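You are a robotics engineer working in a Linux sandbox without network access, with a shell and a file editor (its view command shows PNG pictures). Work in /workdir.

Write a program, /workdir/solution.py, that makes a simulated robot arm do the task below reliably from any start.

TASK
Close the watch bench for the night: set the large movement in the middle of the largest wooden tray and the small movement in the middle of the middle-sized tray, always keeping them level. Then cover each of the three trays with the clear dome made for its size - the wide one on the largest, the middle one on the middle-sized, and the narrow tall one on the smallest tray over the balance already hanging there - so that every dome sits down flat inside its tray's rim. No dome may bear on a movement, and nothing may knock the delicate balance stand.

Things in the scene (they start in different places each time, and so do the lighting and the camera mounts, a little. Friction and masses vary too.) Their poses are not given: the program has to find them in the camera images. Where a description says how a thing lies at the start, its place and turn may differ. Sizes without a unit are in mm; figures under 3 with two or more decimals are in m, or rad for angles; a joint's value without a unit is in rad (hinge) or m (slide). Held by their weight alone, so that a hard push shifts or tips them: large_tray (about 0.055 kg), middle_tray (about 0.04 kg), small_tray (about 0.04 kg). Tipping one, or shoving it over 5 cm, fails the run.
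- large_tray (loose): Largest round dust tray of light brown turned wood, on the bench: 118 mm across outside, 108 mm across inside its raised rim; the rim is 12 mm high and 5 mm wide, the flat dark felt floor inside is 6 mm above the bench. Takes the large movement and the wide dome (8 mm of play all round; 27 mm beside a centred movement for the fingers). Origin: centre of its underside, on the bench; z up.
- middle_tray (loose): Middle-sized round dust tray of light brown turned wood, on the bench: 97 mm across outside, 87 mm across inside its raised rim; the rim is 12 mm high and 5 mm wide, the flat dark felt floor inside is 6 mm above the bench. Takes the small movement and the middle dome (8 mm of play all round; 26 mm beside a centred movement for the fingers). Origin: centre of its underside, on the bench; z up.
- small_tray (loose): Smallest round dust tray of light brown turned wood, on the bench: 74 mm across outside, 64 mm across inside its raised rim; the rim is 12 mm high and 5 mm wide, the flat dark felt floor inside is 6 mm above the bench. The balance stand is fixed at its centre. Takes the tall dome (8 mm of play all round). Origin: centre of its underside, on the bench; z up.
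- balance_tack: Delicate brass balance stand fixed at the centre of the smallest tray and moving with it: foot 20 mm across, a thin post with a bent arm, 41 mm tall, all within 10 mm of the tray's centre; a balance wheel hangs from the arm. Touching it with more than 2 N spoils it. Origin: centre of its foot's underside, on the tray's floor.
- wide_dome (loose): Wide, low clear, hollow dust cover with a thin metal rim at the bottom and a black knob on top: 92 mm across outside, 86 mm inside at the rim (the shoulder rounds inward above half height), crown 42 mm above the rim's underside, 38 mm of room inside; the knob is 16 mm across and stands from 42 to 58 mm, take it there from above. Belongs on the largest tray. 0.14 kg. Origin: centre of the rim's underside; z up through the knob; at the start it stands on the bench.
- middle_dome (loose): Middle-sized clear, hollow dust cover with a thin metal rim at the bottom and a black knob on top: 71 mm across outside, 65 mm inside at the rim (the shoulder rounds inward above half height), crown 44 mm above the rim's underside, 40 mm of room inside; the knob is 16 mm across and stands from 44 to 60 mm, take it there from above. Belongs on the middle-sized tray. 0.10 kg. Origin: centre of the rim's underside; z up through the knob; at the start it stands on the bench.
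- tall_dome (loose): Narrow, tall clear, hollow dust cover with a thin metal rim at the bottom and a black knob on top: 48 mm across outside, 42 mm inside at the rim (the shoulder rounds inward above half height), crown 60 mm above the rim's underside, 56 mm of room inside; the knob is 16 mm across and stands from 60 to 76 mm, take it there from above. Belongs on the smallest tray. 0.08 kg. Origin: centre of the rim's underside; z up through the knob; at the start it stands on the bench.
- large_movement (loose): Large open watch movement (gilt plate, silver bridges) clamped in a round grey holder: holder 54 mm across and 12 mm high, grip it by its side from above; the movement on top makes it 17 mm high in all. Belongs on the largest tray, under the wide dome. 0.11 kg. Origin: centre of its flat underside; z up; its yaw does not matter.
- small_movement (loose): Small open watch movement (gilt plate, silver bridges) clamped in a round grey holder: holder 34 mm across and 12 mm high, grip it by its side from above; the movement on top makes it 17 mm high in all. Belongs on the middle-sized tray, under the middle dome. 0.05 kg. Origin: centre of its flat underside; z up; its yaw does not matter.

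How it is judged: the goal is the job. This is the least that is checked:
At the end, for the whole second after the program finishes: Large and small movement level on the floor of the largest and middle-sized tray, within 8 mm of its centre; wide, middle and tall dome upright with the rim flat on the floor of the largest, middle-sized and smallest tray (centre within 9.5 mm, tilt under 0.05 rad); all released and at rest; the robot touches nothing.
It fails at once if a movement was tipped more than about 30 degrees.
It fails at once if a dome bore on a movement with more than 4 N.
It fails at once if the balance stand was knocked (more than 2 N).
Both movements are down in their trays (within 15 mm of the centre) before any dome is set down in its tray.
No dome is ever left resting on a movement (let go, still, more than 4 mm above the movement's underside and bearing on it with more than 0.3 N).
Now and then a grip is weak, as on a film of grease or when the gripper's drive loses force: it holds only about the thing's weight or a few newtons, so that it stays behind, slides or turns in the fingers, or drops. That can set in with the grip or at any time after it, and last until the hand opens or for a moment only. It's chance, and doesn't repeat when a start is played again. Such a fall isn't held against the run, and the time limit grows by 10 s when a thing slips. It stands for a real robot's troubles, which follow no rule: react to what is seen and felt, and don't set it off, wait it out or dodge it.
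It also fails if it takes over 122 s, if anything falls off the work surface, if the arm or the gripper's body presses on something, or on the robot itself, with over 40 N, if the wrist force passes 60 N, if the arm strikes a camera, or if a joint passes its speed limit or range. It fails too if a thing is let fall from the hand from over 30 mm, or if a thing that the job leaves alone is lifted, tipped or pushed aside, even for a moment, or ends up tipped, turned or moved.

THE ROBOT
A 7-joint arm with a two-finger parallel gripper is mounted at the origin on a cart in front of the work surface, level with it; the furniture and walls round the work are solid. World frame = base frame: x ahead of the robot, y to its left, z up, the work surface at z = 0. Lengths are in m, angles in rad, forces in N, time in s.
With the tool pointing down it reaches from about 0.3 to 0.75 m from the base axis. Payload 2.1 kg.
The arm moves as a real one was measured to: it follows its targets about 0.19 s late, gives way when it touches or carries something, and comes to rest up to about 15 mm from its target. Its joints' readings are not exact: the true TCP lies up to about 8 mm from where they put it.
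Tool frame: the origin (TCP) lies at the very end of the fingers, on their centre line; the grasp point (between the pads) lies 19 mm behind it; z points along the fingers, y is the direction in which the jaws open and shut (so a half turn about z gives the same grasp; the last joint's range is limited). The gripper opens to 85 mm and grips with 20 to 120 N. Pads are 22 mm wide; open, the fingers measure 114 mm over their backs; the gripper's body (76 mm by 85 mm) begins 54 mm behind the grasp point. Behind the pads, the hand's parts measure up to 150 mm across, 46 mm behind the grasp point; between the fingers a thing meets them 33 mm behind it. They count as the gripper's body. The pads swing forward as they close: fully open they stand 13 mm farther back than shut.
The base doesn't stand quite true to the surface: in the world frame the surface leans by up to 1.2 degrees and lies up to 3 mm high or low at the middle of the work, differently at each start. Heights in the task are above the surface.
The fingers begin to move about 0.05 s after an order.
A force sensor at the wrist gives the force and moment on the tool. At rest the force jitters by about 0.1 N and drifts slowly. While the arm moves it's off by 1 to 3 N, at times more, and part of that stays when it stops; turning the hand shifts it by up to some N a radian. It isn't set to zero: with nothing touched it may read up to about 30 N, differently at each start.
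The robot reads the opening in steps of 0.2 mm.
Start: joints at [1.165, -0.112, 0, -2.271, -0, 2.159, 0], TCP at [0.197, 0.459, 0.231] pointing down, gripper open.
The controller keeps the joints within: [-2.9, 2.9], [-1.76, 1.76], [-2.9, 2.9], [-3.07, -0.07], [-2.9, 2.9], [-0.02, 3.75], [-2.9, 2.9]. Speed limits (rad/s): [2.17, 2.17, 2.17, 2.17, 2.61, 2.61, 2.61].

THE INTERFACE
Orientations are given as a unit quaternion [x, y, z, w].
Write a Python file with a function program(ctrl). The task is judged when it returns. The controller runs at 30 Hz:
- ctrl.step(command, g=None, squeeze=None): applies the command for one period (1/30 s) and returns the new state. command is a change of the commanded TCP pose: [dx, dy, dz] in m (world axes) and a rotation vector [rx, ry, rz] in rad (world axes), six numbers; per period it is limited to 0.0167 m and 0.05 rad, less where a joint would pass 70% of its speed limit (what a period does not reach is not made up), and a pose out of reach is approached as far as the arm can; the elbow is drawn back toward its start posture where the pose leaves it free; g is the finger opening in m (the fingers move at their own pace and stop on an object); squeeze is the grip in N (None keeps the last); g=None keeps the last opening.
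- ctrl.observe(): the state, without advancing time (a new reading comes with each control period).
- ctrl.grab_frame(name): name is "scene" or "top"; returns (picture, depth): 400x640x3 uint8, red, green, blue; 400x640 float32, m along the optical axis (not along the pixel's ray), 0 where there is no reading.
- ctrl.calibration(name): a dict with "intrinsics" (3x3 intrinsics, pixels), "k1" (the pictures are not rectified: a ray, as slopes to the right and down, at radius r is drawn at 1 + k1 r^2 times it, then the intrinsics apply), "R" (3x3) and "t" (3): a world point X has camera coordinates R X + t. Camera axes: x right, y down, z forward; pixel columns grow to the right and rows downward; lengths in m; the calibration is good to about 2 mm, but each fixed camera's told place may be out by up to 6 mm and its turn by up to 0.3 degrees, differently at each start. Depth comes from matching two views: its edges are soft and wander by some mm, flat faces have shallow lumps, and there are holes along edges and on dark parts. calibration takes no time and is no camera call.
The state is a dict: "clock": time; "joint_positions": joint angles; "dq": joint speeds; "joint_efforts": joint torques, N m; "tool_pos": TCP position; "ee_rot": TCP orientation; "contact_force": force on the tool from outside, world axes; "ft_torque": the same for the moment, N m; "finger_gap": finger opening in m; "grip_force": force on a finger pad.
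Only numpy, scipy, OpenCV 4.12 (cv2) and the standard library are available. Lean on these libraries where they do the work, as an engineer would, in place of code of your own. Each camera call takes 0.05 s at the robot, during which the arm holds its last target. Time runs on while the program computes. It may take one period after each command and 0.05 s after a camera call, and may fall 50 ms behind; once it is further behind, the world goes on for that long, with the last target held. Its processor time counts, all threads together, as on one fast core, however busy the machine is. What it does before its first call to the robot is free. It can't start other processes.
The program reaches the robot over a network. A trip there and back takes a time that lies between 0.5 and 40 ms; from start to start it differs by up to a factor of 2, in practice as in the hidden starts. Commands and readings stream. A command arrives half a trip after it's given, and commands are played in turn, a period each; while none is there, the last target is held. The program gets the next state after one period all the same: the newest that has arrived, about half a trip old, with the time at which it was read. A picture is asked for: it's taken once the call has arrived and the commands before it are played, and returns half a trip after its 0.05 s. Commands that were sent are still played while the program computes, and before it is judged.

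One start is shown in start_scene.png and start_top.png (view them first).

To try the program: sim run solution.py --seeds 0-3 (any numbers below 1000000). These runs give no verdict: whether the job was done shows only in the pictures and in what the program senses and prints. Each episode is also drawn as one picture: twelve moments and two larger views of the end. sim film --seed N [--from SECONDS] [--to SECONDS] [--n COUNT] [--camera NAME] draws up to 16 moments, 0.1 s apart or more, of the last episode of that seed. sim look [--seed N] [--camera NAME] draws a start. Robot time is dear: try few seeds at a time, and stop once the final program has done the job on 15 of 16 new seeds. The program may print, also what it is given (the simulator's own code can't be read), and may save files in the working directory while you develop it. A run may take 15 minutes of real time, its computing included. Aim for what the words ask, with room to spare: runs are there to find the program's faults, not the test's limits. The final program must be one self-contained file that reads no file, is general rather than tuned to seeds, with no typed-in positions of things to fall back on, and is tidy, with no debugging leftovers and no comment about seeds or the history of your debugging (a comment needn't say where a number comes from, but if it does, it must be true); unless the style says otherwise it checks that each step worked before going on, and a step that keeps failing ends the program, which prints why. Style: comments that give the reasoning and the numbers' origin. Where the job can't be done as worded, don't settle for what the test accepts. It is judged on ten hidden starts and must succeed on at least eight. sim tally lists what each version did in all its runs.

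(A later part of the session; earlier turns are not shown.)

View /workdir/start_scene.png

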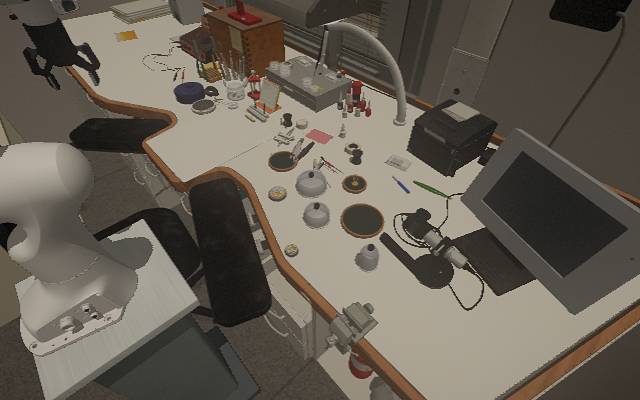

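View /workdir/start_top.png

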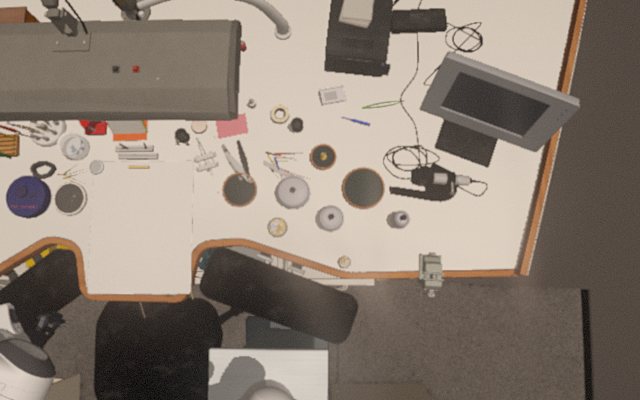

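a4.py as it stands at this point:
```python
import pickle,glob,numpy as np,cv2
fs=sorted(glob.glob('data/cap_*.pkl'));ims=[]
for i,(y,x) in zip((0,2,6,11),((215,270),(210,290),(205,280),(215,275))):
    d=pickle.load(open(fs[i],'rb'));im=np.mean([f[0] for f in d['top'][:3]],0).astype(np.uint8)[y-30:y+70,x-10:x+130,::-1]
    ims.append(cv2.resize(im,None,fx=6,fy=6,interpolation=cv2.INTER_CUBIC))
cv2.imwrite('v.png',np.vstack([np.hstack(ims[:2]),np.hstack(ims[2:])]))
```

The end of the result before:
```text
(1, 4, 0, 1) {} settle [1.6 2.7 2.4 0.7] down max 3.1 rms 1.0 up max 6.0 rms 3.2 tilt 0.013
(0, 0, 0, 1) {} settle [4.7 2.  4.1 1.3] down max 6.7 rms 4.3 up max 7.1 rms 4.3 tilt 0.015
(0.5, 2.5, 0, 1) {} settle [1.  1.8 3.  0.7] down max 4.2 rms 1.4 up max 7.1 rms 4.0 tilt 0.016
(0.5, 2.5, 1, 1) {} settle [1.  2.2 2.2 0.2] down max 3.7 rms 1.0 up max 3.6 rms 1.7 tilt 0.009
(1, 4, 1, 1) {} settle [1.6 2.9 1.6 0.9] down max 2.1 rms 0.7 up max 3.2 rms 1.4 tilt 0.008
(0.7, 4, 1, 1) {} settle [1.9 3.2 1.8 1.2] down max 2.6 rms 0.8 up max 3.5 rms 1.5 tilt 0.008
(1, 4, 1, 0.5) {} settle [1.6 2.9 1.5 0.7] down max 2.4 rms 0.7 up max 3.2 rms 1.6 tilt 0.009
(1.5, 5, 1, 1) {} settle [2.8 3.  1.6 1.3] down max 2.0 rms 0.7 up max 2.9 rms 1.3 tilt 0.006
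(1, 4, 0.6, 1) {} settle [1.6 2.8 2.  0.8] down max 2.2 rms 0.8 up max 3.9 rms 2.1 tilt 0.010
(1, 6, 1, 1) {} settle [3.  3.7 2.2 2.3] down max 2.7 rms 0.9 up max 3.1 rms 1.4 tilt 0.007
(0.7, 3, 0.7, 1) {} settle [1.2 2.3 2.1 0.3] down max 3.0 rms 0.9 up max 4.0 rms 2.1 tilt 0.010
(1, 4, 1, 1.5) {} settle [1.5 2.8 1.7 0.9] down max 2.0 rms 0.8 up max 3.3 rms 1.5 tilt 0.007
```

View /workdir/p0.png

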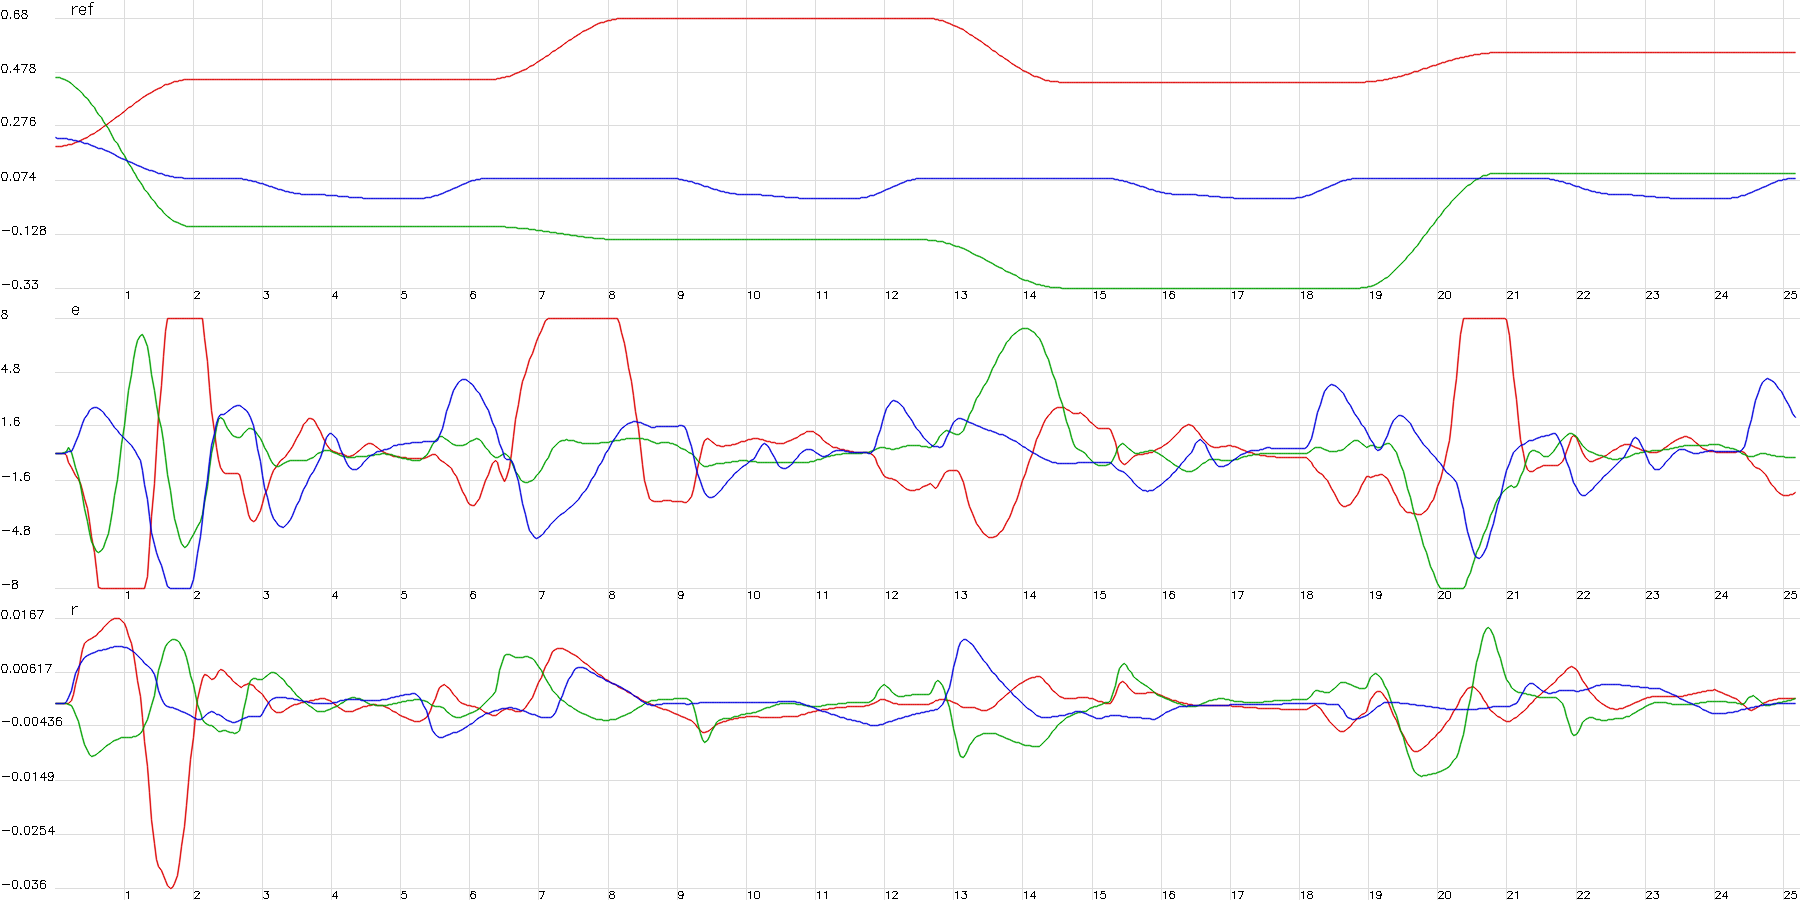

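```bash
cd /workdir; cat > p_head.py <<'E'
"""Close the watch bench: two movements into their trays, then three domes over the trays.

The cameras' told poses and the arm's joint readings are each out by about as much as the
8 mm of play that a dome has in its tray, so neither is trusted as it comes:

* All geometry is in the "bench frame": the scene camera's idea of the world, levelled on the
  bench that it sees (z = height above the bench). The top camera, to which nothing hides
  behind anything else, finds the things and is registered to that frame.
* Before each descent the scene camera measures where the hand (or the dome in it) really is,
  and heights are settled by touch. A camera error then shifts hand and goal alike and cancels.
* The job is a loop of "take the first thing that is not in its place, and put it there", so a
  thing that slipped is simply found again and fetched from where it now lies.

Lengths are in m, angles in rad, forces in N.
"""
from collections import deque
from dataclasses import dataclass

import cv2
import numpy as np
from scipy.optimize import least_squares
from scipy.spatial.transform import Rotation

cv2.setNumThreads(1)        # processor time is charged for all threads together


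# ------------------------------------------------------------------ the things (task's sizes)

@dataclass(eq=False)
class Thing:
    name: str
    kind: str               # "tray", "movement" or "dome"
    radius: float           # outside
    height: float           # a dome's is that of its crown, without the knob
    tray: "Thing" = None    # where it belongs
    xy: np.ndarray = None   # where it was last seen or put
    base: float = 0.0       # height of its underside


FLOOR, RIM_HEIGHT, RIM_WIDTH = 0.006, 0.012, 0.005
KNOB_RADIUS, KNOB_HEIGHT = 0.008, 0.016
STAND_RADIUS, STAND_TOP = 0.010, FLOOR + 0.041


def make_things():
    """Returns the trays, and the things to be moved in the order of the work."""
    large = Thing("large tray", "tray", 0.059, RIM_HEIGHT)
    middle = Thing("middle tray", "tray", 0.0485, RIM_HEIGHT)
    small = Thing("small tray", "tray", 0.037, RIM_HEIGHT)
    return [large, middle, small], [
        Thing("large movement", "movement", 0.027, 0.017, large),
        Thing("small movement", "movement", 0.017, 0.017, middle),
        Thing("wide dome", "dome", 0.046, 0.042, large),
        Thing("middle dome", "dome", 0.0355, 0.044, middle),
        Thing("tall dome", "dome", 0.024, 0.060, small)]


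class Failure(Exception):
    """The job cannot go on."""


class Retry(Exception):
    """This attempt went wrong; the hand is empty and the bench needs a new look."""


def distance(a, b):
    return np.linalg.norm(np.asarray(a)[..., :2] - np.asarray(b)[..., :2], axis=-1)


def heading(angle):
    return np.stack([np.cos(angle), np.sin(angle)], -1)


# ------------------------------------------------------------------ seeing

# Maps cover the part of the bench that lies ahead of the robot and within its reach (0.75 m).
CELL = 0.002
ORIGIN = np.array([0.30, -0.48])
GRID = ORIGIN + CELL * np.moveaxis(np.mgrid[:250, :380], 0, -1)
IN_REACH = distance(GRID, (0, 0)) < 0.76


def cell_of(xy):
    """Index into a map, for one point or an array of points."""
    index = np.rint((xy - ORIGIN) / CELL).astype(int)
    return tuple(np.moveaxis(np.clip(index, 0, np.array(IN_REACH.shape) - 1), -1, 0))


def on_map(points):
    return np.all((points[..., :2] > GRID[0, 0]) & (points[..., :2] < GRID[-1, -1]), axis=-1)


def ring_mean(chart, inner, outer):
    """Mean of a map over the ring (a disc if inner is 0) round every cell."""
    n = int(outer / CELL) + 1
    r = CELL * np.hypot(*np.mgrid[-n:n + 1, -n:n + 1])
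    kernel = ((r >= inner) & (r <= outer)).astype(np.float32)
    return cv2.filter2D(chart.astype(np.float32), -1, kernel / kernel.sum())


def best_cell(score):
    cell = np.unravel_index(np.argmax(np.where(IN_REACH, score, -np.inf)), score.shape)
    return GRID[cell].copy(), score[cell]


class Camera:
    """One fixed camera and its latest view."""

    def __init__(self, ctrl, name):
        self.ctrl, self.name = ctrl, name
        told = ctrl.calibration(name)
        self.K = np.array(told["intrinsics"], float)
        self.k1 = float(told["k1"])
        self.R, self.t = np.array(told["R"], float), np.array(told["t"], float)
        pixels = np.moveaxis(np.mgrid[:400, :640][::-1], 0, -1).astype(np.float32)
        slopes = cv2.undistortPoints(pixels.reshape(-1, 1, 2), self.K, np.array([self.k1, 0, 0, 0]))
        self.rays = np.dstack([slopes.reshape(400, 640, 2), np.ones((400, 640), np.float32)])
        self.white = np.ones(3, np.float32)
        self.picture = self.depth = None

    @property
    def position(self):
        return -self.t @ self.R

    def shoot(self, count):
        """Averages several frames: most of the depth noise is new in each."""
        picture = np.zeros((400, 640, 3), np.float32)
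        total, readings = np.zeros((2, 400, 640), np.float32)
        for _ in range(count):
            colour, depth = self.ctrl.grab_frame(self.name)
            picture += colour
            total += depth
            readings += depth > 0
        self.picture = picture / count
        self.depth = total / np.where(readings > 0, readings, np.nan)

    def cloud(self):
        """The point behind each pixel; NaN where there is no reading."""
        return cv2.transform(self.rays * self.depth[..., None], np.c_[self.R.T, self.position])

    def sample(self, image, xy, z):
        """Reads an image where the points xy (a 2-D array of them) at height z are drawn."""
        p = xy @ self.R[:, :2].T + (z * self.R[:, 2] + self.t)
        u, v = p[..., 0] / p[..., 2], p[..., 1] / p[..., 2]
        bend = 1 + self.k1 * (u * u + v * v)
        column = (self.K[0, 0] * bend * u + self.K[0, 2]).astype(np.float32)
        row = (self.K[1, 1] * bend * v + self.K[1, 2]).astype(np.float32)
        return cv2.remap(image, column, row, cv2.INTER_LINEAR, borderMode=cv2.BORDER_REPLICATE)

    def change_frame(self, turn, shift):
        """Makes the camera report turn * X + shift where it reported X."""
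        self.R = self.R @ turn.as_matrix().T
        self.t = self.t - self.R @ shift

    def level(self):
        """Moves the camera's frame so that the bench is z = 0; returns that turn and shift.
        The bench also serves as the white card against the changing colour of the light."""
        points = self.cloud()[::2, ::2].reshape(-1, 3)
        colours = self.picture[::2, ::2].reshape(-1, 3)
        low = on_map(points) & (np.abs(points[:, 2]) < 0.03)
        points, colours = points[low], colours[low]
        pale = colours.min(1) > 0.75 * np.percentile(colours.min(1), 75)
        points, colours = points[pale], colours[pale]
        design = np.c_[points[:, :2], np.ones(len(points))]
        bench = np.ones(len(points), bool)
        for tolerance in (0.008, 0.005, 0.003, 0.003):
            plane = np.linalg.lstsq(design[bench], points[bench, 2], rcond=None)[0]
            bench = np.abs(design @ plane - points[:, 2]) < tolerance
        self.white = np.median(colours[bench], axis=0)
        turn = Rotation.from_rotvec([-plane[1], plane[0], 0])
        shift = np.array([0, 0, -plane[2]])
        self.change_frame(turn, shift)
        return turn, shift

    def tones(self):
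        """Brightness (the bench is 1) and warmth (high on wood and gilt, also in shadow)."""
        red, green, blue = (c / w for c, w in zip(cv2.split(self.picture), self.white))
        return (red + green) / 2, (red - blue) / (red + blue + 0.3)

    def fit_circle(self, image, xy, z, radius):
        """Centre of the circle near xy across which the image rises outward, to a fraction of
        a pixel, and the share of its outline that agrees (shadows and neighbours do not)."""
        spokes = heading(np.linspace(0, 2 * np.pi, 48, endpoint=False))
        design = np.c_[spokes, np.ones(len(spokes))]
        for reach in (0.006, 0.004):
            steps = np.linspace(-reach, reach, 33)
            profile = self.sample(image, xy + spokes[:, None] * (radius + steps)[:, None], z)
            rise = np.maximum(np.gradient(profile, axis=1), 0) ** 3 + 1e-15
            edge = rise @ steps / rise.sum(1)
            fit = least_squares(lambda p: design @ p - edge, np.zeros(3), lambda p: design.copy(),
                                loss="cauchy", f_scale=0.001, x_scale=0.001, xtol=1e-3)
            xy = xy + fit.x[:2]
        return xy, np.mean(np.abs(fit.fun) < 0.002)

    def outline(self, thing, xy, tones):
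        """Refines a thing's place on its sharpest round feature. Seen from the side, a short
        cylinder's outline is symmetric about the point half way up, hence the heights."""
        bright, warm = tones
        if thing.kind == "tray":            # felt to wood
            return self.fit_circle(warm, xy, (FLOOR + RIM_HEIGHT) / 2, thing.radius - RIM_WIDTH)
        if thing.kind == "dome":            # black knob to clear cover
            return self.fit_circle(bright, xy, thing.base + thing.height + KNOB_HEIGHT / 2, KNOB_RADIUS)
        # bright plate to the grey holder, of which about 3 mm show round it
        return self.fit_circle(-bright, xy, thing.base + 0.014, thing.radius - 0.003)


def find_things(top, trays, loads):
    """Places every thing that the top camera sees, and returns those it does not see.
    Ring filters of the known sizes find each to a cell or two; its outline does the rest."""
    tones = top.tones()
    bright, warm = (top.sample(tone, GRID, RIM_HEIGHT) for tone in tones)
    cloud = top.cloud()
    heights = np.nan_to_num(cloud[..., 2])
    low, high = top.sample(heights, GRID, 0.017), top.sample(heights, GRID, 0.045)
    points = cloud[(heights > 0.008) & (heights < 0.12)]
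    missing = []

    # A tray is a thin warm ring round something darker; the bench's wooden edge is no ring.
    wood = np.clip(warm / 0.15, 0, 1)
    for tray in trays:
        r = tray.radius
        xy, score = best_cell(ring_mean(wood, r - RIM_WIDTH, r) - ring_mean(wood, r + 0.004, r + 0.008)
                              - ring_mean(np.maximum(wood, bright > 0.7), r - 0.012, r - 0.009))
        DEBUG.append((tray.name, score))
        if score < 0.35:
            missing.append(tray)
        else:
            tray.xy = top.outline(tray, xy, tones)[0]

    # The depth camera sees a dome as solid: a round plateau of its width and height.
    # 28 mm is above a movement in its tray and below the lowest crown.
    raised = high > 0.028
    for dome in (t for t in loads if t.kind == "dome"):
        r = dome.radius
        crown = (high > dome.height - 0.010) & (high < dome.height + 0.028)
        xy, score = best_cell(np.minimum(ring_mean(crown, 0, 0.7 * r), ring_mean(raised, r - 0.010, r - 0.004))
                              - ring_mean(raised, r + 0.004, r + 0.010))
        DEBUG.append((dome.name, score))
        if score < 0.6:
            missing.append(dome)
            continue
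        dome.base = fit_dome(dome, points, np.r_[xy, 0.0])[0][2]
        dome.xy = top.outline(dome, xy, tones)[0]

    # A movement is a low, bright, partly gilt disc that stands above its surroundings.
    # The balance stand and the trays' rims are warm too, but too small or too thin for that.
    ground = np.zeros_like(low)
    for tray in trays:
        if tray not in missing:
            r = distance(GRID, tray.xy)
            ground[r < tray.radius] = FLOOR
    lump = np.clip((low - ground - 0.004) / 0.007, 0, 1) * (low < 0.038)
    face = lump * (bright > 0.55)
    for movement in (t for t in loads if t.kind == "movement"):
        r = movement.radius
        gilt = np.clip(ring_mean(warm > 0.06, 0, r - 0.004) / 0.15, 0, 1)
        xy, score = best_cell(gilt * ring_mean(face, 0, r - 0.004) - ring_mean(lump, r + 0.003, r + 0.008))
        DEBUG.append((movement.name, score))
        if score < 0.55:
            missing.append(movement)
            continue
        # Most of the face is bridges and plate, some 2 mm below the highest screw.
        movement.base = np.median(points[distance(points, xy) < r - 0.007, 2]) - (movement.height - 0.002)
        movement.xy = top.outline(movement, xy, tones)[0]
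    return missing


def register(top, scene, things):
    """Turns and shifts the top camera's frame in the bench plane onto the scene camera's."""
    tones = scene.tones()
    pairs = []
    for thing in things:
        xy = thing.xy
        for _ in range(3):      # the cameras may disagree by more than one fit can reach
            xy, agreement = scene.outline(thing, xy, tones)
        DEBUG.append((thing.name, agreement))
        if agreement > 0.6:
            pairs.append((thing.xy, xy))
    if len(pairs) < 3:
        raise Failure("the two cameras do not show the same things")
    from_top, from_scene = np.array(pairs).swapaxes(0, 1)

    def misfit(p):
        return (from_top + p[:2] + p[2] * from_top[:, ::-1] * (-1, 1) - from_scene).ravel()

    fit = least_squares(misfit, np.r_[np.median(from_scene - from_top, axis=0), 0], loss="cauchy", f_scale=0.001)
    DEBUG.append(("reg", np.r_[fit.x, fit.fun] * 1000))
    top.change_frame(Rotation.from_rotvec([0, 0, fit.x[2]]), np.r_[fit.x[:2], 0])


DEBUG = []
def fit_dome(dome, points, guess):
    p = points[distance(points, guess) < dome.radius * .6]
    p = p[distance(p, guess) > .012]
    return np.r_[guess[:2], np.median(p[:, 2]) - dome.height], 0
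E
cat > t_per.py <<'E'
import pickle,glob,time,sys,importlib
S=importlib.import_module(sys.argv[1]);import numpy as np,cv2
np.set_printoptions(precision=2,suppress=True,linewidth=220)
class C:
    def __init__(s,d):s.d=d;s.k=0
    def calibration(s,n):return s.d[n+'_cal']
    def grab_frame(s,n):s.k+=1;return s.d[n][s.k%4]
ims=[];prof={}
for f in sorted(glob.glob('data/cap_*.pkl')):
    c=C(pickle.load(open(f,'rb')));t0=time.process_time();top,sc=S.Camera(c,'top'),S.Camera(c,'scene');trays,loads=S.make_things();t1=time.process_time()
    top.shoot(3);sc.shoot(3);top.level();sc.level();S.DEBUG.clear()
    m=S.find_things(top,trays,loads);print('score',np.array([x[1] for x in S.DEBUG]),[t.name for t in m]);S.DEBUG.clear()
    S.register(top,sc,trays+loads[2:]);print('  agree',np.array([x[1] for x in S.DEBUG[:-1]]),S.DEBUG[-1][1]);t2=time.process_time();S.find_things(top,trays,loads)
    print('  base',np.array([t.base for t in loads])*1000,'mv top-scene',np.array([(sc.outline(t,t.xy,sc.tones())[0]-t.xy)*1000 for t in loads[:2]]).ravel(),'cpu',np.array([t1-t0,t2-t1,time.process_time()-t2]))
    im=top.sample(top.picture,S.GRID,.012).astype(np.uint8)[...,::-1].copy()
    for t in trays+loads:
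        i,j=(t.xy-S.ORIGIN)/S.CELL;cv2.circle(im,(int(j*16),int(i*16)),int(t.radius/S.CELL*16+32),(255,0,0),1,16,4)
    ims.append(im[::-1,::-1]);P=sc.cloud().reshape(-1,3)
    for t in loads[2:]:
        r=S.distance(P,t.xy);k=r<t.radius+.01;prof.setdefault(t.name,[]).append(np.c_[r[k],P[k,2]])
cv2.imwrite('v.png',np.vstack([np.hstack(ims[i:i+4]) for i in(0,4,8)]))
im=np.full((850,1800,3),255,np.uint8)
for k,t in enumerate(loads[2:]):
    for r,z in np.vstack(prof[t.name]):cv2.circle(im,(int(600*k+r*1e4),int(800-z*1e4)),1,(0,0,0),-1)
    cv2.ellipse(im,(600*k,int(800-t.height*5e3)),(int(t.radius*1e4),int(t.height*5e3)),0,-90,0,(0,0,255),2);cv2.line(im,(600*k+int(t.radius*1e4),800),(600*k+int(t.radius*1e4),int(800-t.height*5e3)),(0,0,255),2)
cv2.imwrite('v2.png',im)
E
OMP_NUM_THREADS=1 python3 t_per.py p_head
```

View /workdir/v.png

View /workdir/v2.png

```text
score [0.87 0.83 0.83 0.9  0.96 1.   1.   0.99] []
  agree [1.   1.   0.98 0.92 0.81 0.71] [ 6.24 -7.66  0.8   0.02  0.09  0.25  0.51 -0.08  0.27 -1.84 -1.65  9.36 -5.39  7.17 -7.99]
  base [ 1.05 -0.51 -1.42 -1.82 -0.03] mv top-scene [-0.92 -3.3  -1.05 -2.85] cpu [0.1  1.51 0.92]
score [0.84 0.81 0.81 0.7  1.   1.   0.99 0.99] []
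  agree [1.   0.98 0.98 0.98 0.92 0.83] [-5.42 -1.99  0.42  0.49  0.08  0.05  0.36  0.17  0.14 -0.94 -2.53  0.22  0.07 -2.78 -3.49]
  base [ 0.37  0.81 -1.03 -0.99 -0.64] mv top-scene [-0.53 -2.4  -2.61 -4.79] cpu [0.07 1.12 1.05]
score [0.82 0.79 0.79 0.93 0.97 1.   0.95 1.  ] []
  agree [1.   1.   1.   0.85 1.   0.71] [-7.41  2.22  3.43  0.55  0.67  0.97  0.73 -0.01  0.62 -2.24 -2.02 -1.07 -1.23 -0.04 -0.97]
  base [-1.62 -0.56  0.48 -0.37 -1.81] mv top-scene [-0.17 -1.16 -2.75 -2.54] cpu [0.09 1.63 1.24]
score [0.84 0.66 0.82 0.89 0.99 1.   0.99 0.96] []
  agree [1.   1.   1.   0.9  0.94 0.81] [ 0.83  5.81  1.21  0.48  0.64  0.03 -0.13 -0.2   0.17  1.99  2.49 -0.35 -0.5  -0.35 -1.66]
  base [ 0.69 -0.52 -0.56 -0.67 -1.24] mv top-scene [-2.94 -3.97 -1.65 -4.22] cpu [0.06 1.07 1.  ]
score [0.64 0.61 0.6  0.99 1.   1.   1.   0.98] []
  agree [1.   1.   1.   0.92 0.9  0.88] [ 0.53 -4.42  7.03  0.4  -0.04 -0.19  0.27  0.59  0.71 -0.54 -1.07  0.32  0.34 -0.72 -1.21]
  base [-0.61 -0.45  0.07  1.05 -0.83] mv top-scene [-1.81 -2.17 -1.95 -3.65] cpu [0.12 1.1  0.93]
score [0.49 0.47 0.55 0.94 1.   0.99 0.98 0.98] []
  agree [1.   1.   1.   0.88 1.   0.79] [ 2.52 -1.7   6.53  0.26 -0.52 -0.42  0.31 -0.28  0.31 -0.6  -1.07  0.39 -0.16  1.42  1.08]
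  base [-1.11  1.64 -0.83  1.28 -1.14] mv top-scene [-1.86 -3.57 -3.49 -6.23] cpu [0.06 1.09 0.94]
score [0.79 0.78 0.78 0.97 1.   1.   0.95 1.  ] []
  agree [1.   1.   0.98 1.   0.83 0.83] [ 2.63  6.37 -2.31  0.92  0.83  0.35  0.37  0.28  0.38 -0.17 -0.2  -0.57 -1.   -1.36 -1.47]
  base [-2.6   0.21 -0.1  -0.52 -0.16] mv top-scene [-1.55 -2.28 -3.37 -5.12] cpu [0.07 1.13 0.92]
score [0.8  0.8  0.81 0.89 0.93 1.   0.99 0.99] []
  agree [0.98 0.98 1.   0.98 0.96 0.83] [-1.7   5.19 -6.17  1.12  0.04  0.09  0.49 -0.42 -0.07  0.75  0.48 -0.89 -3.32 -0.22 -0.78]
  base [-0.01 -0.88  0.02 -1.79 -0.32] mv top-scene [-2.14 -2.97 -2.8  -3.2 ] cpu [0.06 1.12 0.93]
score [0.55 0.46 0.53 0.93 0.99 1.   0.98 0.98] []
  agree [1.   0.98 1.   0.81 0.79 0.96] [ 6.31  1.62  2.15 -0.28  0.31  0.29  0.18 -0.3   0.29  4.16  4.48 -0.28 -1.01  0.33 -0.61]
  base [-0.69 -1.32 -0.72 -0.08  0.52] mv top-scene [-1.94 -3.69 -1.69 -2.3 ] cpu [0.08 1.17 0.99]
score [0.78 0.75 0.69 0.92 0.71 1.   1.   1.  ] []
  agree [0.52 1.   0.98 0.96 0.79 0.98] [-9.19  5.92 -7.2   0.42  0.83  1.09 -0.06 -2.55  0.56 -0.02 -0.57 -0.88 -1.73]
  base [ 1.02 -0.25 -0.53 -1.7  -2.09] mv top-scene [-1.93 -5.05 -2.78 -4.08] cpu [0.12 1.29 0.9 ]
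score [0.55 0.65 0.64 0.95 0.99 1.   0.98 0.99] []
  agree [1.   0.98 0.98 1.   0.85 0.81] [ 0.17 -0.34 -0.96  0.25  1.2   0.07  0.14 -0.12  0.01 -0.23 -0.88  0.93  0.39 -1.48 -1.38]
  base [-0.46 -0.58  0.68  0.3  -1.33] mv top-scene [-0.97 -3.08 -1.62 -3.22] cpu [0.06 1.1  0.94]
score [0.79 0.68 0.81 0.81 0.84 1.   0.98 0.99] []
  agree [1.   0.92 0.98 0.9  0.9  1.  ] [ 2.6  -1.63  3.84  0.22  0.68 -0.19 -0.79  0.42  0.44 -2.52 -2.46  0.53  1.41 -0.63 -0.69]
  base [-0.35 -1.47 -1.17 -1.48  0.18] mv top-scene [-0.69 -0.79 -0.71 -1.25] cpu [0.07 1.12 0.95]
```

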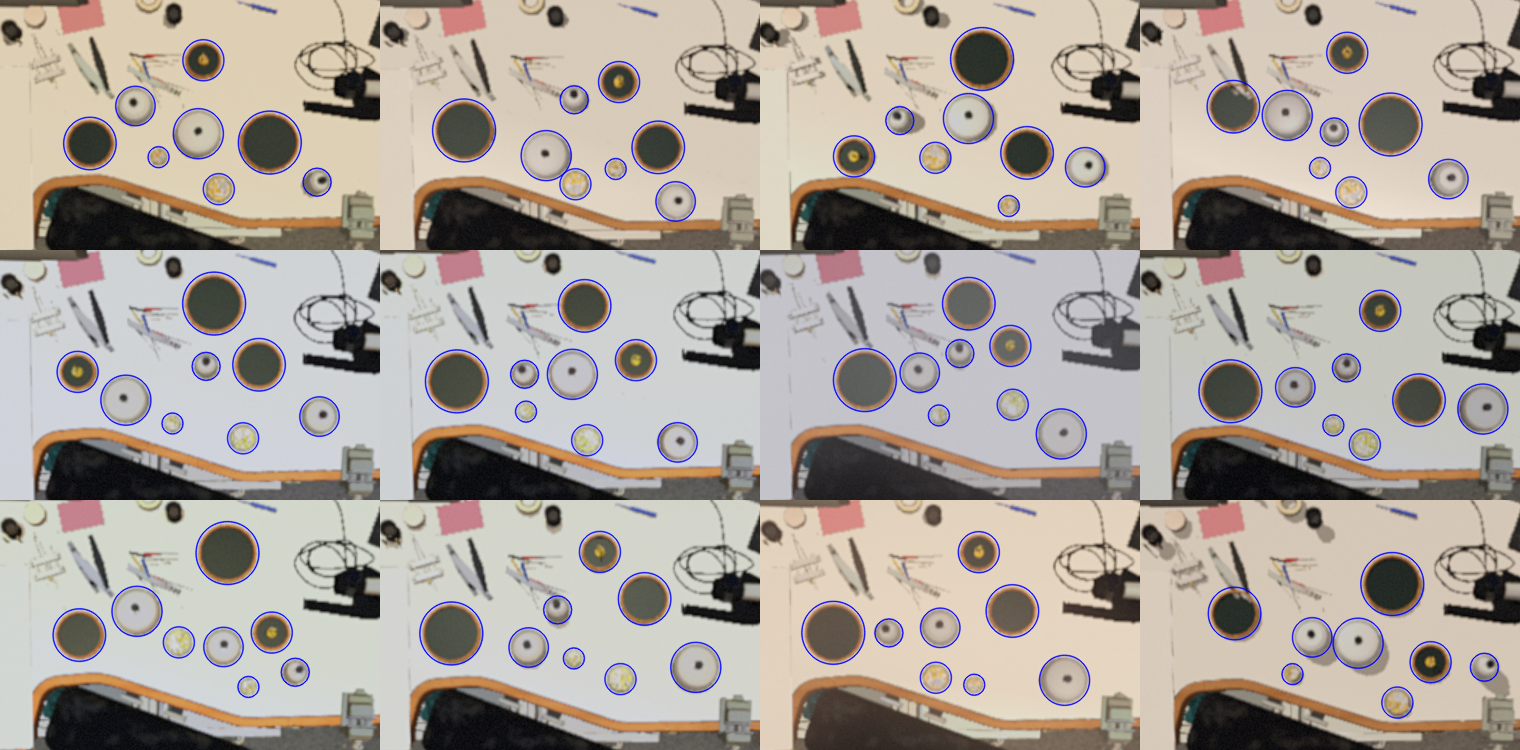

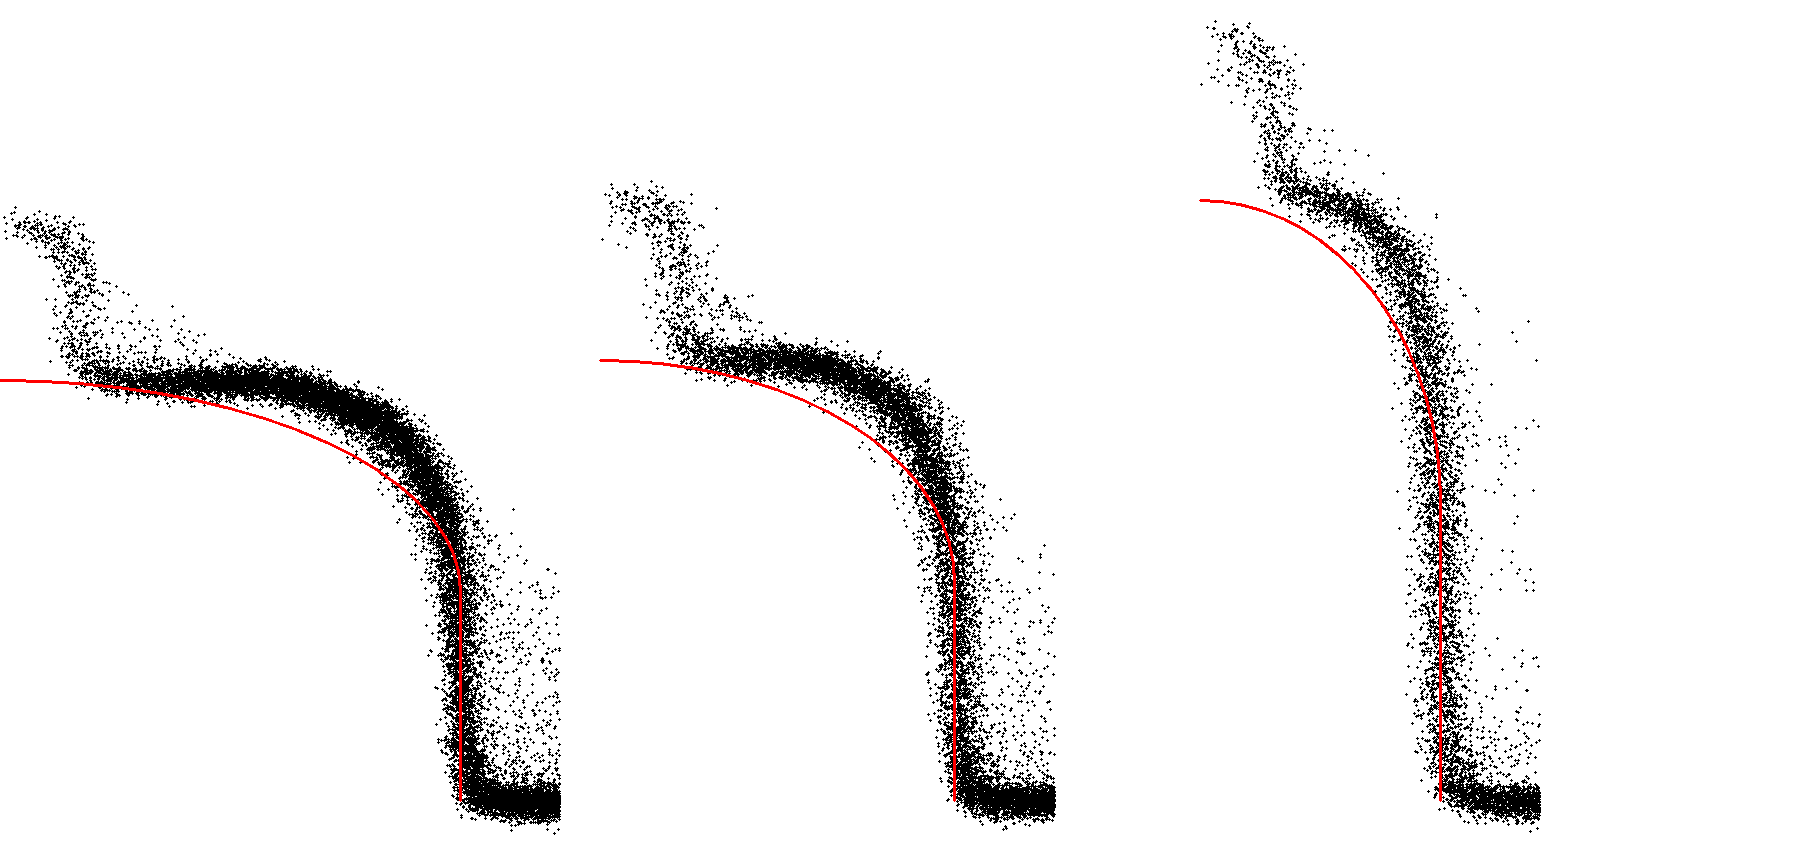

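```bash
cd /workdir; cat > t2.py <<'E'
exec(open('t_per.py').read().split('ims=[]')[0])
import cProfile,pstats
from scipy.optimize import least_squares
def fit_dome(dome,points,g):
    near=(S.distance(points,g)<dome.radius+.012)&(points[:,2]>g[2]+.008)&(points[:,2]<g[2]+dome.height+.008)&(S.distance(points,g)>.013)
    p=points[near];F=.020
    def f(c):
        a=S.distance(p,c)-(dome.radius-F);b=p[:,2]-c[2]-(dome.height-F)
        return np.hypot(np.maximum(a,0),np.maximum(b,0))+np.minimum(np.maximum(a,b),0)-F
    r=least_squares(f,g,loss='cauchy',f_scale=.001,xtol=1e-4);return r.x,(abs(r.fun)<.002).sum(),len(p)
E=[]
for f in sorted(glob.glob('data/cap_*.pkl')):
    c=C(pickle.load(open(f,'rb')));top,sc=S.Camera(c,'top'),S.Camera(c,'scene');trays,loads=S.make_things()
    top.shoot(3);sc.shoot(3);top.level();sc.level();S.find_things(top,trays,loads);S.register(top,sc,trays);S.find_things(top,trays,loads)
    P=sc.cloud().reshape(-1,3);w=top.tones()[1];t=trays[0]
    pr=np.median(top.sample(w,t.xy+S.heading(np.linspace(0,6.28,40))[:,None]*np.arange(.046,.067,.002)[:,None],.01),0)
    e=[(fit_dome(t,P,np.r_[t.xy+.003,0.002])[0]-np.r_[t.xy,0])*1000 for t in loads[2:]]
    T=top.cloud().reshape(-1,3);m=[]
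    for t in loads[:2]:
        p=P[(S.distance(P,t.xy)<t.radius+.006)&(P[:,2]>.011)];q=T[(S.distance(T,t.xy)<t.radius+.006)&(T[:,2]>.008)];m+=[(q[:,:2].mean(0)-t.xy)*1000,(p[:,:2].mean(0)-t.xy)*1000]
    print(pr,np.ravel(e).round(1));E.append(np.r_[np.ravel(e),np.ravel(m)])
print(np.mean(E,0),np.std(E,0),sep='\n')
cProfile.run('S.find_things(top,trays,loads)','prof');pstats.Stats('prof').sort_stats('tottime').print_stats(8)
E
OMP_NUM_THREADS=1 python3 t2.py p_head
```

```text
[-0.05 -0.05  0.02  0.18  0.32  0.26  0.13  0.03  0.   -0.   -0.  ] [-0.6  1.1 -0.4 -0.1  1.4 -0.   0.8  1.5  2.5]
[-0.04 -0.04  0.03  0.17  0.27  0.22  0.1   0.03  0.   -0.   -0.  ] [-0.9  0.3 -0.8 -0.8  0.4 -0.1  0.   1.4  2.2]
[-0.06 -0.05  0.07  0.24  0.33  0.28  0.13  0.04  0.01 -0.   -0.  ] [ 0.5  1.2 -0.8  1.1  1.4  0.5 -0.2  1.7  2.2]
[-0.03 -0.04  0.    0.12  0.24  0.21  0.1   0.02  0.   -0.   -0.  ] [-1.7  0.3 -0.4 -1.4  0.6  0.6 -1.   2.   2.2]
[ 0.01  0.02  0.11  0.28  0.36  0.29  0.14  0.04  0.   -0.    0.  ] [-0.1  0.8 -1.  -0.4  0.5  0.6 -0.1  1.4  2.5]
[ 0.03  0.04  0.12  0.27  0.36  0.27  0.12  0.03 -0.   -0.01 -0.01] [-1.2  0.1 -0.4 -1.1  0.4  0.8 -1.4  0.9  2.2]
[ 0.01  0.01  0.05  0.14  0.22  0.22  0.12  0.04  0.01 -0.   -0.  ] [-0.   0.8 -0.4 -0.6  0.8  0.5 -1.1  1.4  1.3]
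[-0.   -0.01  0.05  0.2   0.32  0.26  0.11  0.03 -0.01 -0.01 -0.01] [-1.8 -0.2 -0.3 -2.3  1.1  0.1 -0.6  0.4  2.3]
[0.03 0.04 0.12 0.28 0.38 0.32 0.16 0.04 0.01 0.   0.  ] [-2.3  0.5 -0.8 -1.5  0.4  0.5 -2.1  0.5  1.4]
Traceback (most recent call last):
  File "/workdir/t2.py", line 14, in <module>
    top.shoot(3);sc.shoot(3);top.level();sc.level();S.find_things(top,trays,loads);S.register(top,sc,trays);S.find_things(top,trays,loads)
                                                                                   ~~~~~~~~~~^^^^^^^^^^^^^^
  File "/workdir/p_head.py", line 280, in register
    raise Failure("the two cameras do not show the same things")
p_head.Failure: the two cameras do not show the same things
```

```bash
cd /workdir; python3 - <<'E'
s=open('p_head.py').read()
s=s.replace("wood = np.clip(warm / 0.15, 0, 1)","wood = np.clip((warm - 0.06) / 0.12, 0, 1)")
a=s.index('def register');
s=s[:a]+'''def fit_dome(dome, points, guess):
    """Fits a dome's outer surface to the depth points round guess (the centre of its rim).
    Returns that centre and the share of those points that lie on the surface."""
    r, z = distance(points, guess), points[:, 2] - guess[2]
    points = points[(r > KNOB_RADIUS + 0.005) & (r < dome.radius + 0.012) & (z > 0.008) & (z < dome.height + 0.006)]
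    if len(points) < 40:
        return guess, 0.0

    def misfit(centre):     # signed distance from a cylinder with a rounded upper edge
        out = distance(points, centre) - (dome.radius - SHOULDER)
        up = points[:, 2] - centre[2] - (dome.height - SHOULDER)
        return np.hypot(np.maximum(out, 0), np.maximum(up, 0)) + np.minimum(np.maximum(out, up), 0) - SHOULDER

    fit = least_squares(misfit, guess, loss="cauchy", f_scale=0.001, xtol=1e-4)
    return fit.x, np.mean(np.abs(fit.fun) < 0.002)


def register(top, scene, trays, domes):
    """Turns and shifts the top camera's frame in the bench plane onto the scene camera's.
    The domes go first: their fit has the reach for the 15 mm by which the two may disagree."""
    points = scene.cloud().reshape(-1, 3)
    points = points[on_map(points) & (points[:, 2] > 0.005)]
    seen = []
    for dome in domes:
        centre = np.r_[dome.xy, 0.0]
        for _ in range(2):
            centre, _ = fit_dome(dome, points, centre)
        seen.append(centre[:2])
    from_top = np.array([thing.xy for thing in domes + trays])
    shift = np.median(seen - from_top[:len(domes)], axis=0)
    tones = scene.tones()
    seen += [scene.outline(tray, tray.xy + shift, tones) for tray in trays]

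    def misfit(p):
        return (from_top + p[:2] + p[2] * from_top[:, ::-1] * (-1, 1) - seen).ravel()

    fit = least_squares(misfit, np.r_[shift, 0], loss="soft_l1", f_scale=0.001)
    DEBUG.append(("reg", np.r_[fit.x, fit.fun] * 1000))
    if np.median(np.abs(fit.fun)) > 0.003:
        raise Failure("the two cameras do not agree on where the trays and domes are")
    top.change_frame(Rotation.from_rotvec([0, 0, fit.x[2]]), np.r_[fit.x[:2], 0])


DEBUG = []
'''
s=s.replace("STAND_RADIUS, STAND_TOP","SHOULDER = 0.020            # radius of the domes' upper edge, measured in the depth pictures\nSTAND_RADIUS, STAND_TOP")
s=s.replace("return xy, np.mean(np.abs(fit.fun) < 0.002)\n\n    def outline","return xy\n\n    def outline").replace("a pixel, and the share of its outline that agrees (shadows and neighbours do not).","a pixel. The fit is robust, as shadows and neighbours spoil parts of the outline.").replace("xy, tones)[0]","xy, tones)")
s=s.replace("        dome.base = fit_dome(dome, points, np.r_[xy, 0.0])[0][2]\n","""        r = distance(points, xy)    # the crown is flat just outside the knob
        dome.base = np.median(points[(r > KNOB_RADIUS + 0.002) & (r < KNOB_RADIUS + 0.009), 2]) - dome.height
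""")
open('p_head.py','w').write(s)
E
sed -i 's/S.register(top,sc,trays)/S.DEBUG.clear();S.register(top,sc,trays,loads[2:])/; s/print(pr,np.ravel(e).round(1))/print(np.array([x[1] for x in S.DEBUG[1:]]),S.DEBUG[0][1].round(1),np.array([t.base for t in loads]).round(4)*1000);m+=[(sc.fit_circle(sc.tones()[0],t.xy,.009,t.radius-.002)-t.xy)*1000 for t in trays[:1]]+[(top.fit_circle(top.tones()[0],t.xy,.009,t.radius-.002)-t.xy)*1000 for t in trays[:1]]/' t2.py; OMP_NUM_THREADS=1 python3 t2.py p_head
```

```text
[0.82 0.74 0.8  0.9  0.96 1.   1.   0.99] [ 6.1 -7.7  1.7  0.7 -0.4  0.  -0.7 -0.7 -1.1  0.1  0.5 -0.1  0.8 -0.1  0.7] [ 1.  -0.5 -1.1 -1.5 -0.8]
[0.75 0.71 0.74 0.69 1.   1.   0.99 0.99] [-6.  -2.4  1.2  0.7  0.   0.4 -0.1 -0.2 -1.1 -0.2  0.2 -0.3  0.4 -0.3  0.3] [ 0.4  0.8 -0.5 -0.7 -0.8]
[0.81 0.78 0.76 0.92 0.99 1.   0.95 1.  ] [-7.6  2.5  3.  -0.3 -0.4 -0.6 -0.7  0.3 -1.   0.2  0.6  0.6  0.8 -0.3  0.6] [-1.6 -0.7  1.5 -0.1 -2.9]
[0.71 0.53 0.71 0.9  1.   1.   0.99 0.97] [ 0.3  7.2 -0.9  1.  -0.   0.3  0.1  0.5 -1.7 -0.6  0.8 -0.3 -0.  -1.   0.1] [ 0.7 -0.5  0.4  0.4 -1.6]
[0.7  0.69 0.7  0.99 1.   1.   1.   0.98] [ 0.1 -5.2  8.4  0.2 -0.4  0.1  0.1 -0.  -1.   0.1  0.2 -0.3  0.3 -0.   0.6] [-0.6 -0.3  0.5  1.5 -1.4]
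[0.67 0.71 0.78 0.93 1.   0.99 0.98 0.98] [ 2.1 -1.6  6.5  0.5  0.2  0.2  0.1  1.1 -0.7 -0.3 -0.4 -0.8  0.3 -0.6  0.4] [-1.1  1.2  0.4  2.5 -1.7]
[0.78 0.82 0.79 0.97 1.   1.   0.96 0.99] [ 1.6  5.  -0.2 -0.3 -0.3  0.2 -0.4  1.2 -0.8 -0.2  0.6 -0.3  0.5 -0.2  0.3] [-2.6  0.4  0.3  0.3 -1.8]
[0.75 0.79 0.77 0.88 0.93 1.   1.   0.98] [-2.9  4.2 -4.4  0.7  0.7  1.6 -0.9  0.2 -0.3 -0.3 -0.2 -0.6  0.4 -1.3  0.2] [-0.1 -0.8  0.8 -1.  -1. ]
[0.8  0.73 0.78 0.95 0.99 1.   0.98 0.98] [ 5.5  1.9  1.6  1.5 -0.3  0.4 -0.   0.9 -0.3 -1.1  0.2 -0.3  0.2 -1.2  0.3] [-0.8 -1.3 -0.   1.1 -0.5]
[0.84 0.86 0.8  0.95 0.71 1.   1.   1.  ] [-11.7  -0.6   2.1  -0.3  -1.5  -0.4   0.1   0.2  -0.1   0.2   1.    0.2   0.    0.1   0. ] [ 1.  -0.3  0.4 -0.7 -2.4]
[0.65 0.7  0.71 0.94 0.99 1.   0.98 0.99] [-0.1 -0.6 -0.2 -0.3 -0.6  0.4 -0.3  0.4 -0.7 -0.1  1.3 -0.   0.3 -0.3  0.3] [-0.5 -0.6  1.2  0.8 -2.9]
[0.78 0.77 0.77 0.83 0.85 1.   0.98 0.98] [ 2.9  0.2  1.5  0.3 -0.6 -0.1 -0.4 -0.3 -0.4  0.1  1.   0.  -0.3  0.   1.1] [-0.4 -1.7 -0.5 -0.3 -0.5]
[-0.33  0.31 -0.5  -0.23  0.24  0.3  -0.29  0.74  2.08  0.66 -0.14 -2.33 -2.35  1.07  0.21 -1.54 -1.99  1.35  1.62 -0.82 -0.47]
[0.6  0.5  0.26 0.51 0.38 0.35 0.53 0.41 0.41 1.64 1.17 0.87 0.58 1.59 1.12 0.93 1.09 1.02 1.25 0.79 1.11]
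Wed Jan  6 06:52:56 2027    prof

         27619 function calls in 1.056 seconds

   Ordered by: internal time
   List reduced from 217 to 8 due to restriction <8>

   ncalls  tottime  percall  cumtime  percall filename:lineno(function)
       24    0.883    0.037    0.883    0.037 {filter2D}
       20    0.025    0.001    0.032    0.002 /workdir/p_head.py:142(sample)
      982    0.010    0.000    0.010    0.000 {method 'reduce' of 'numpy.ufunc' objects}
        1    0.009    0.009    1.055    1.055 /workdir/p_head.py:208(find_things)
       20    0.005    0.000    0.005    0.000 {remap}
```

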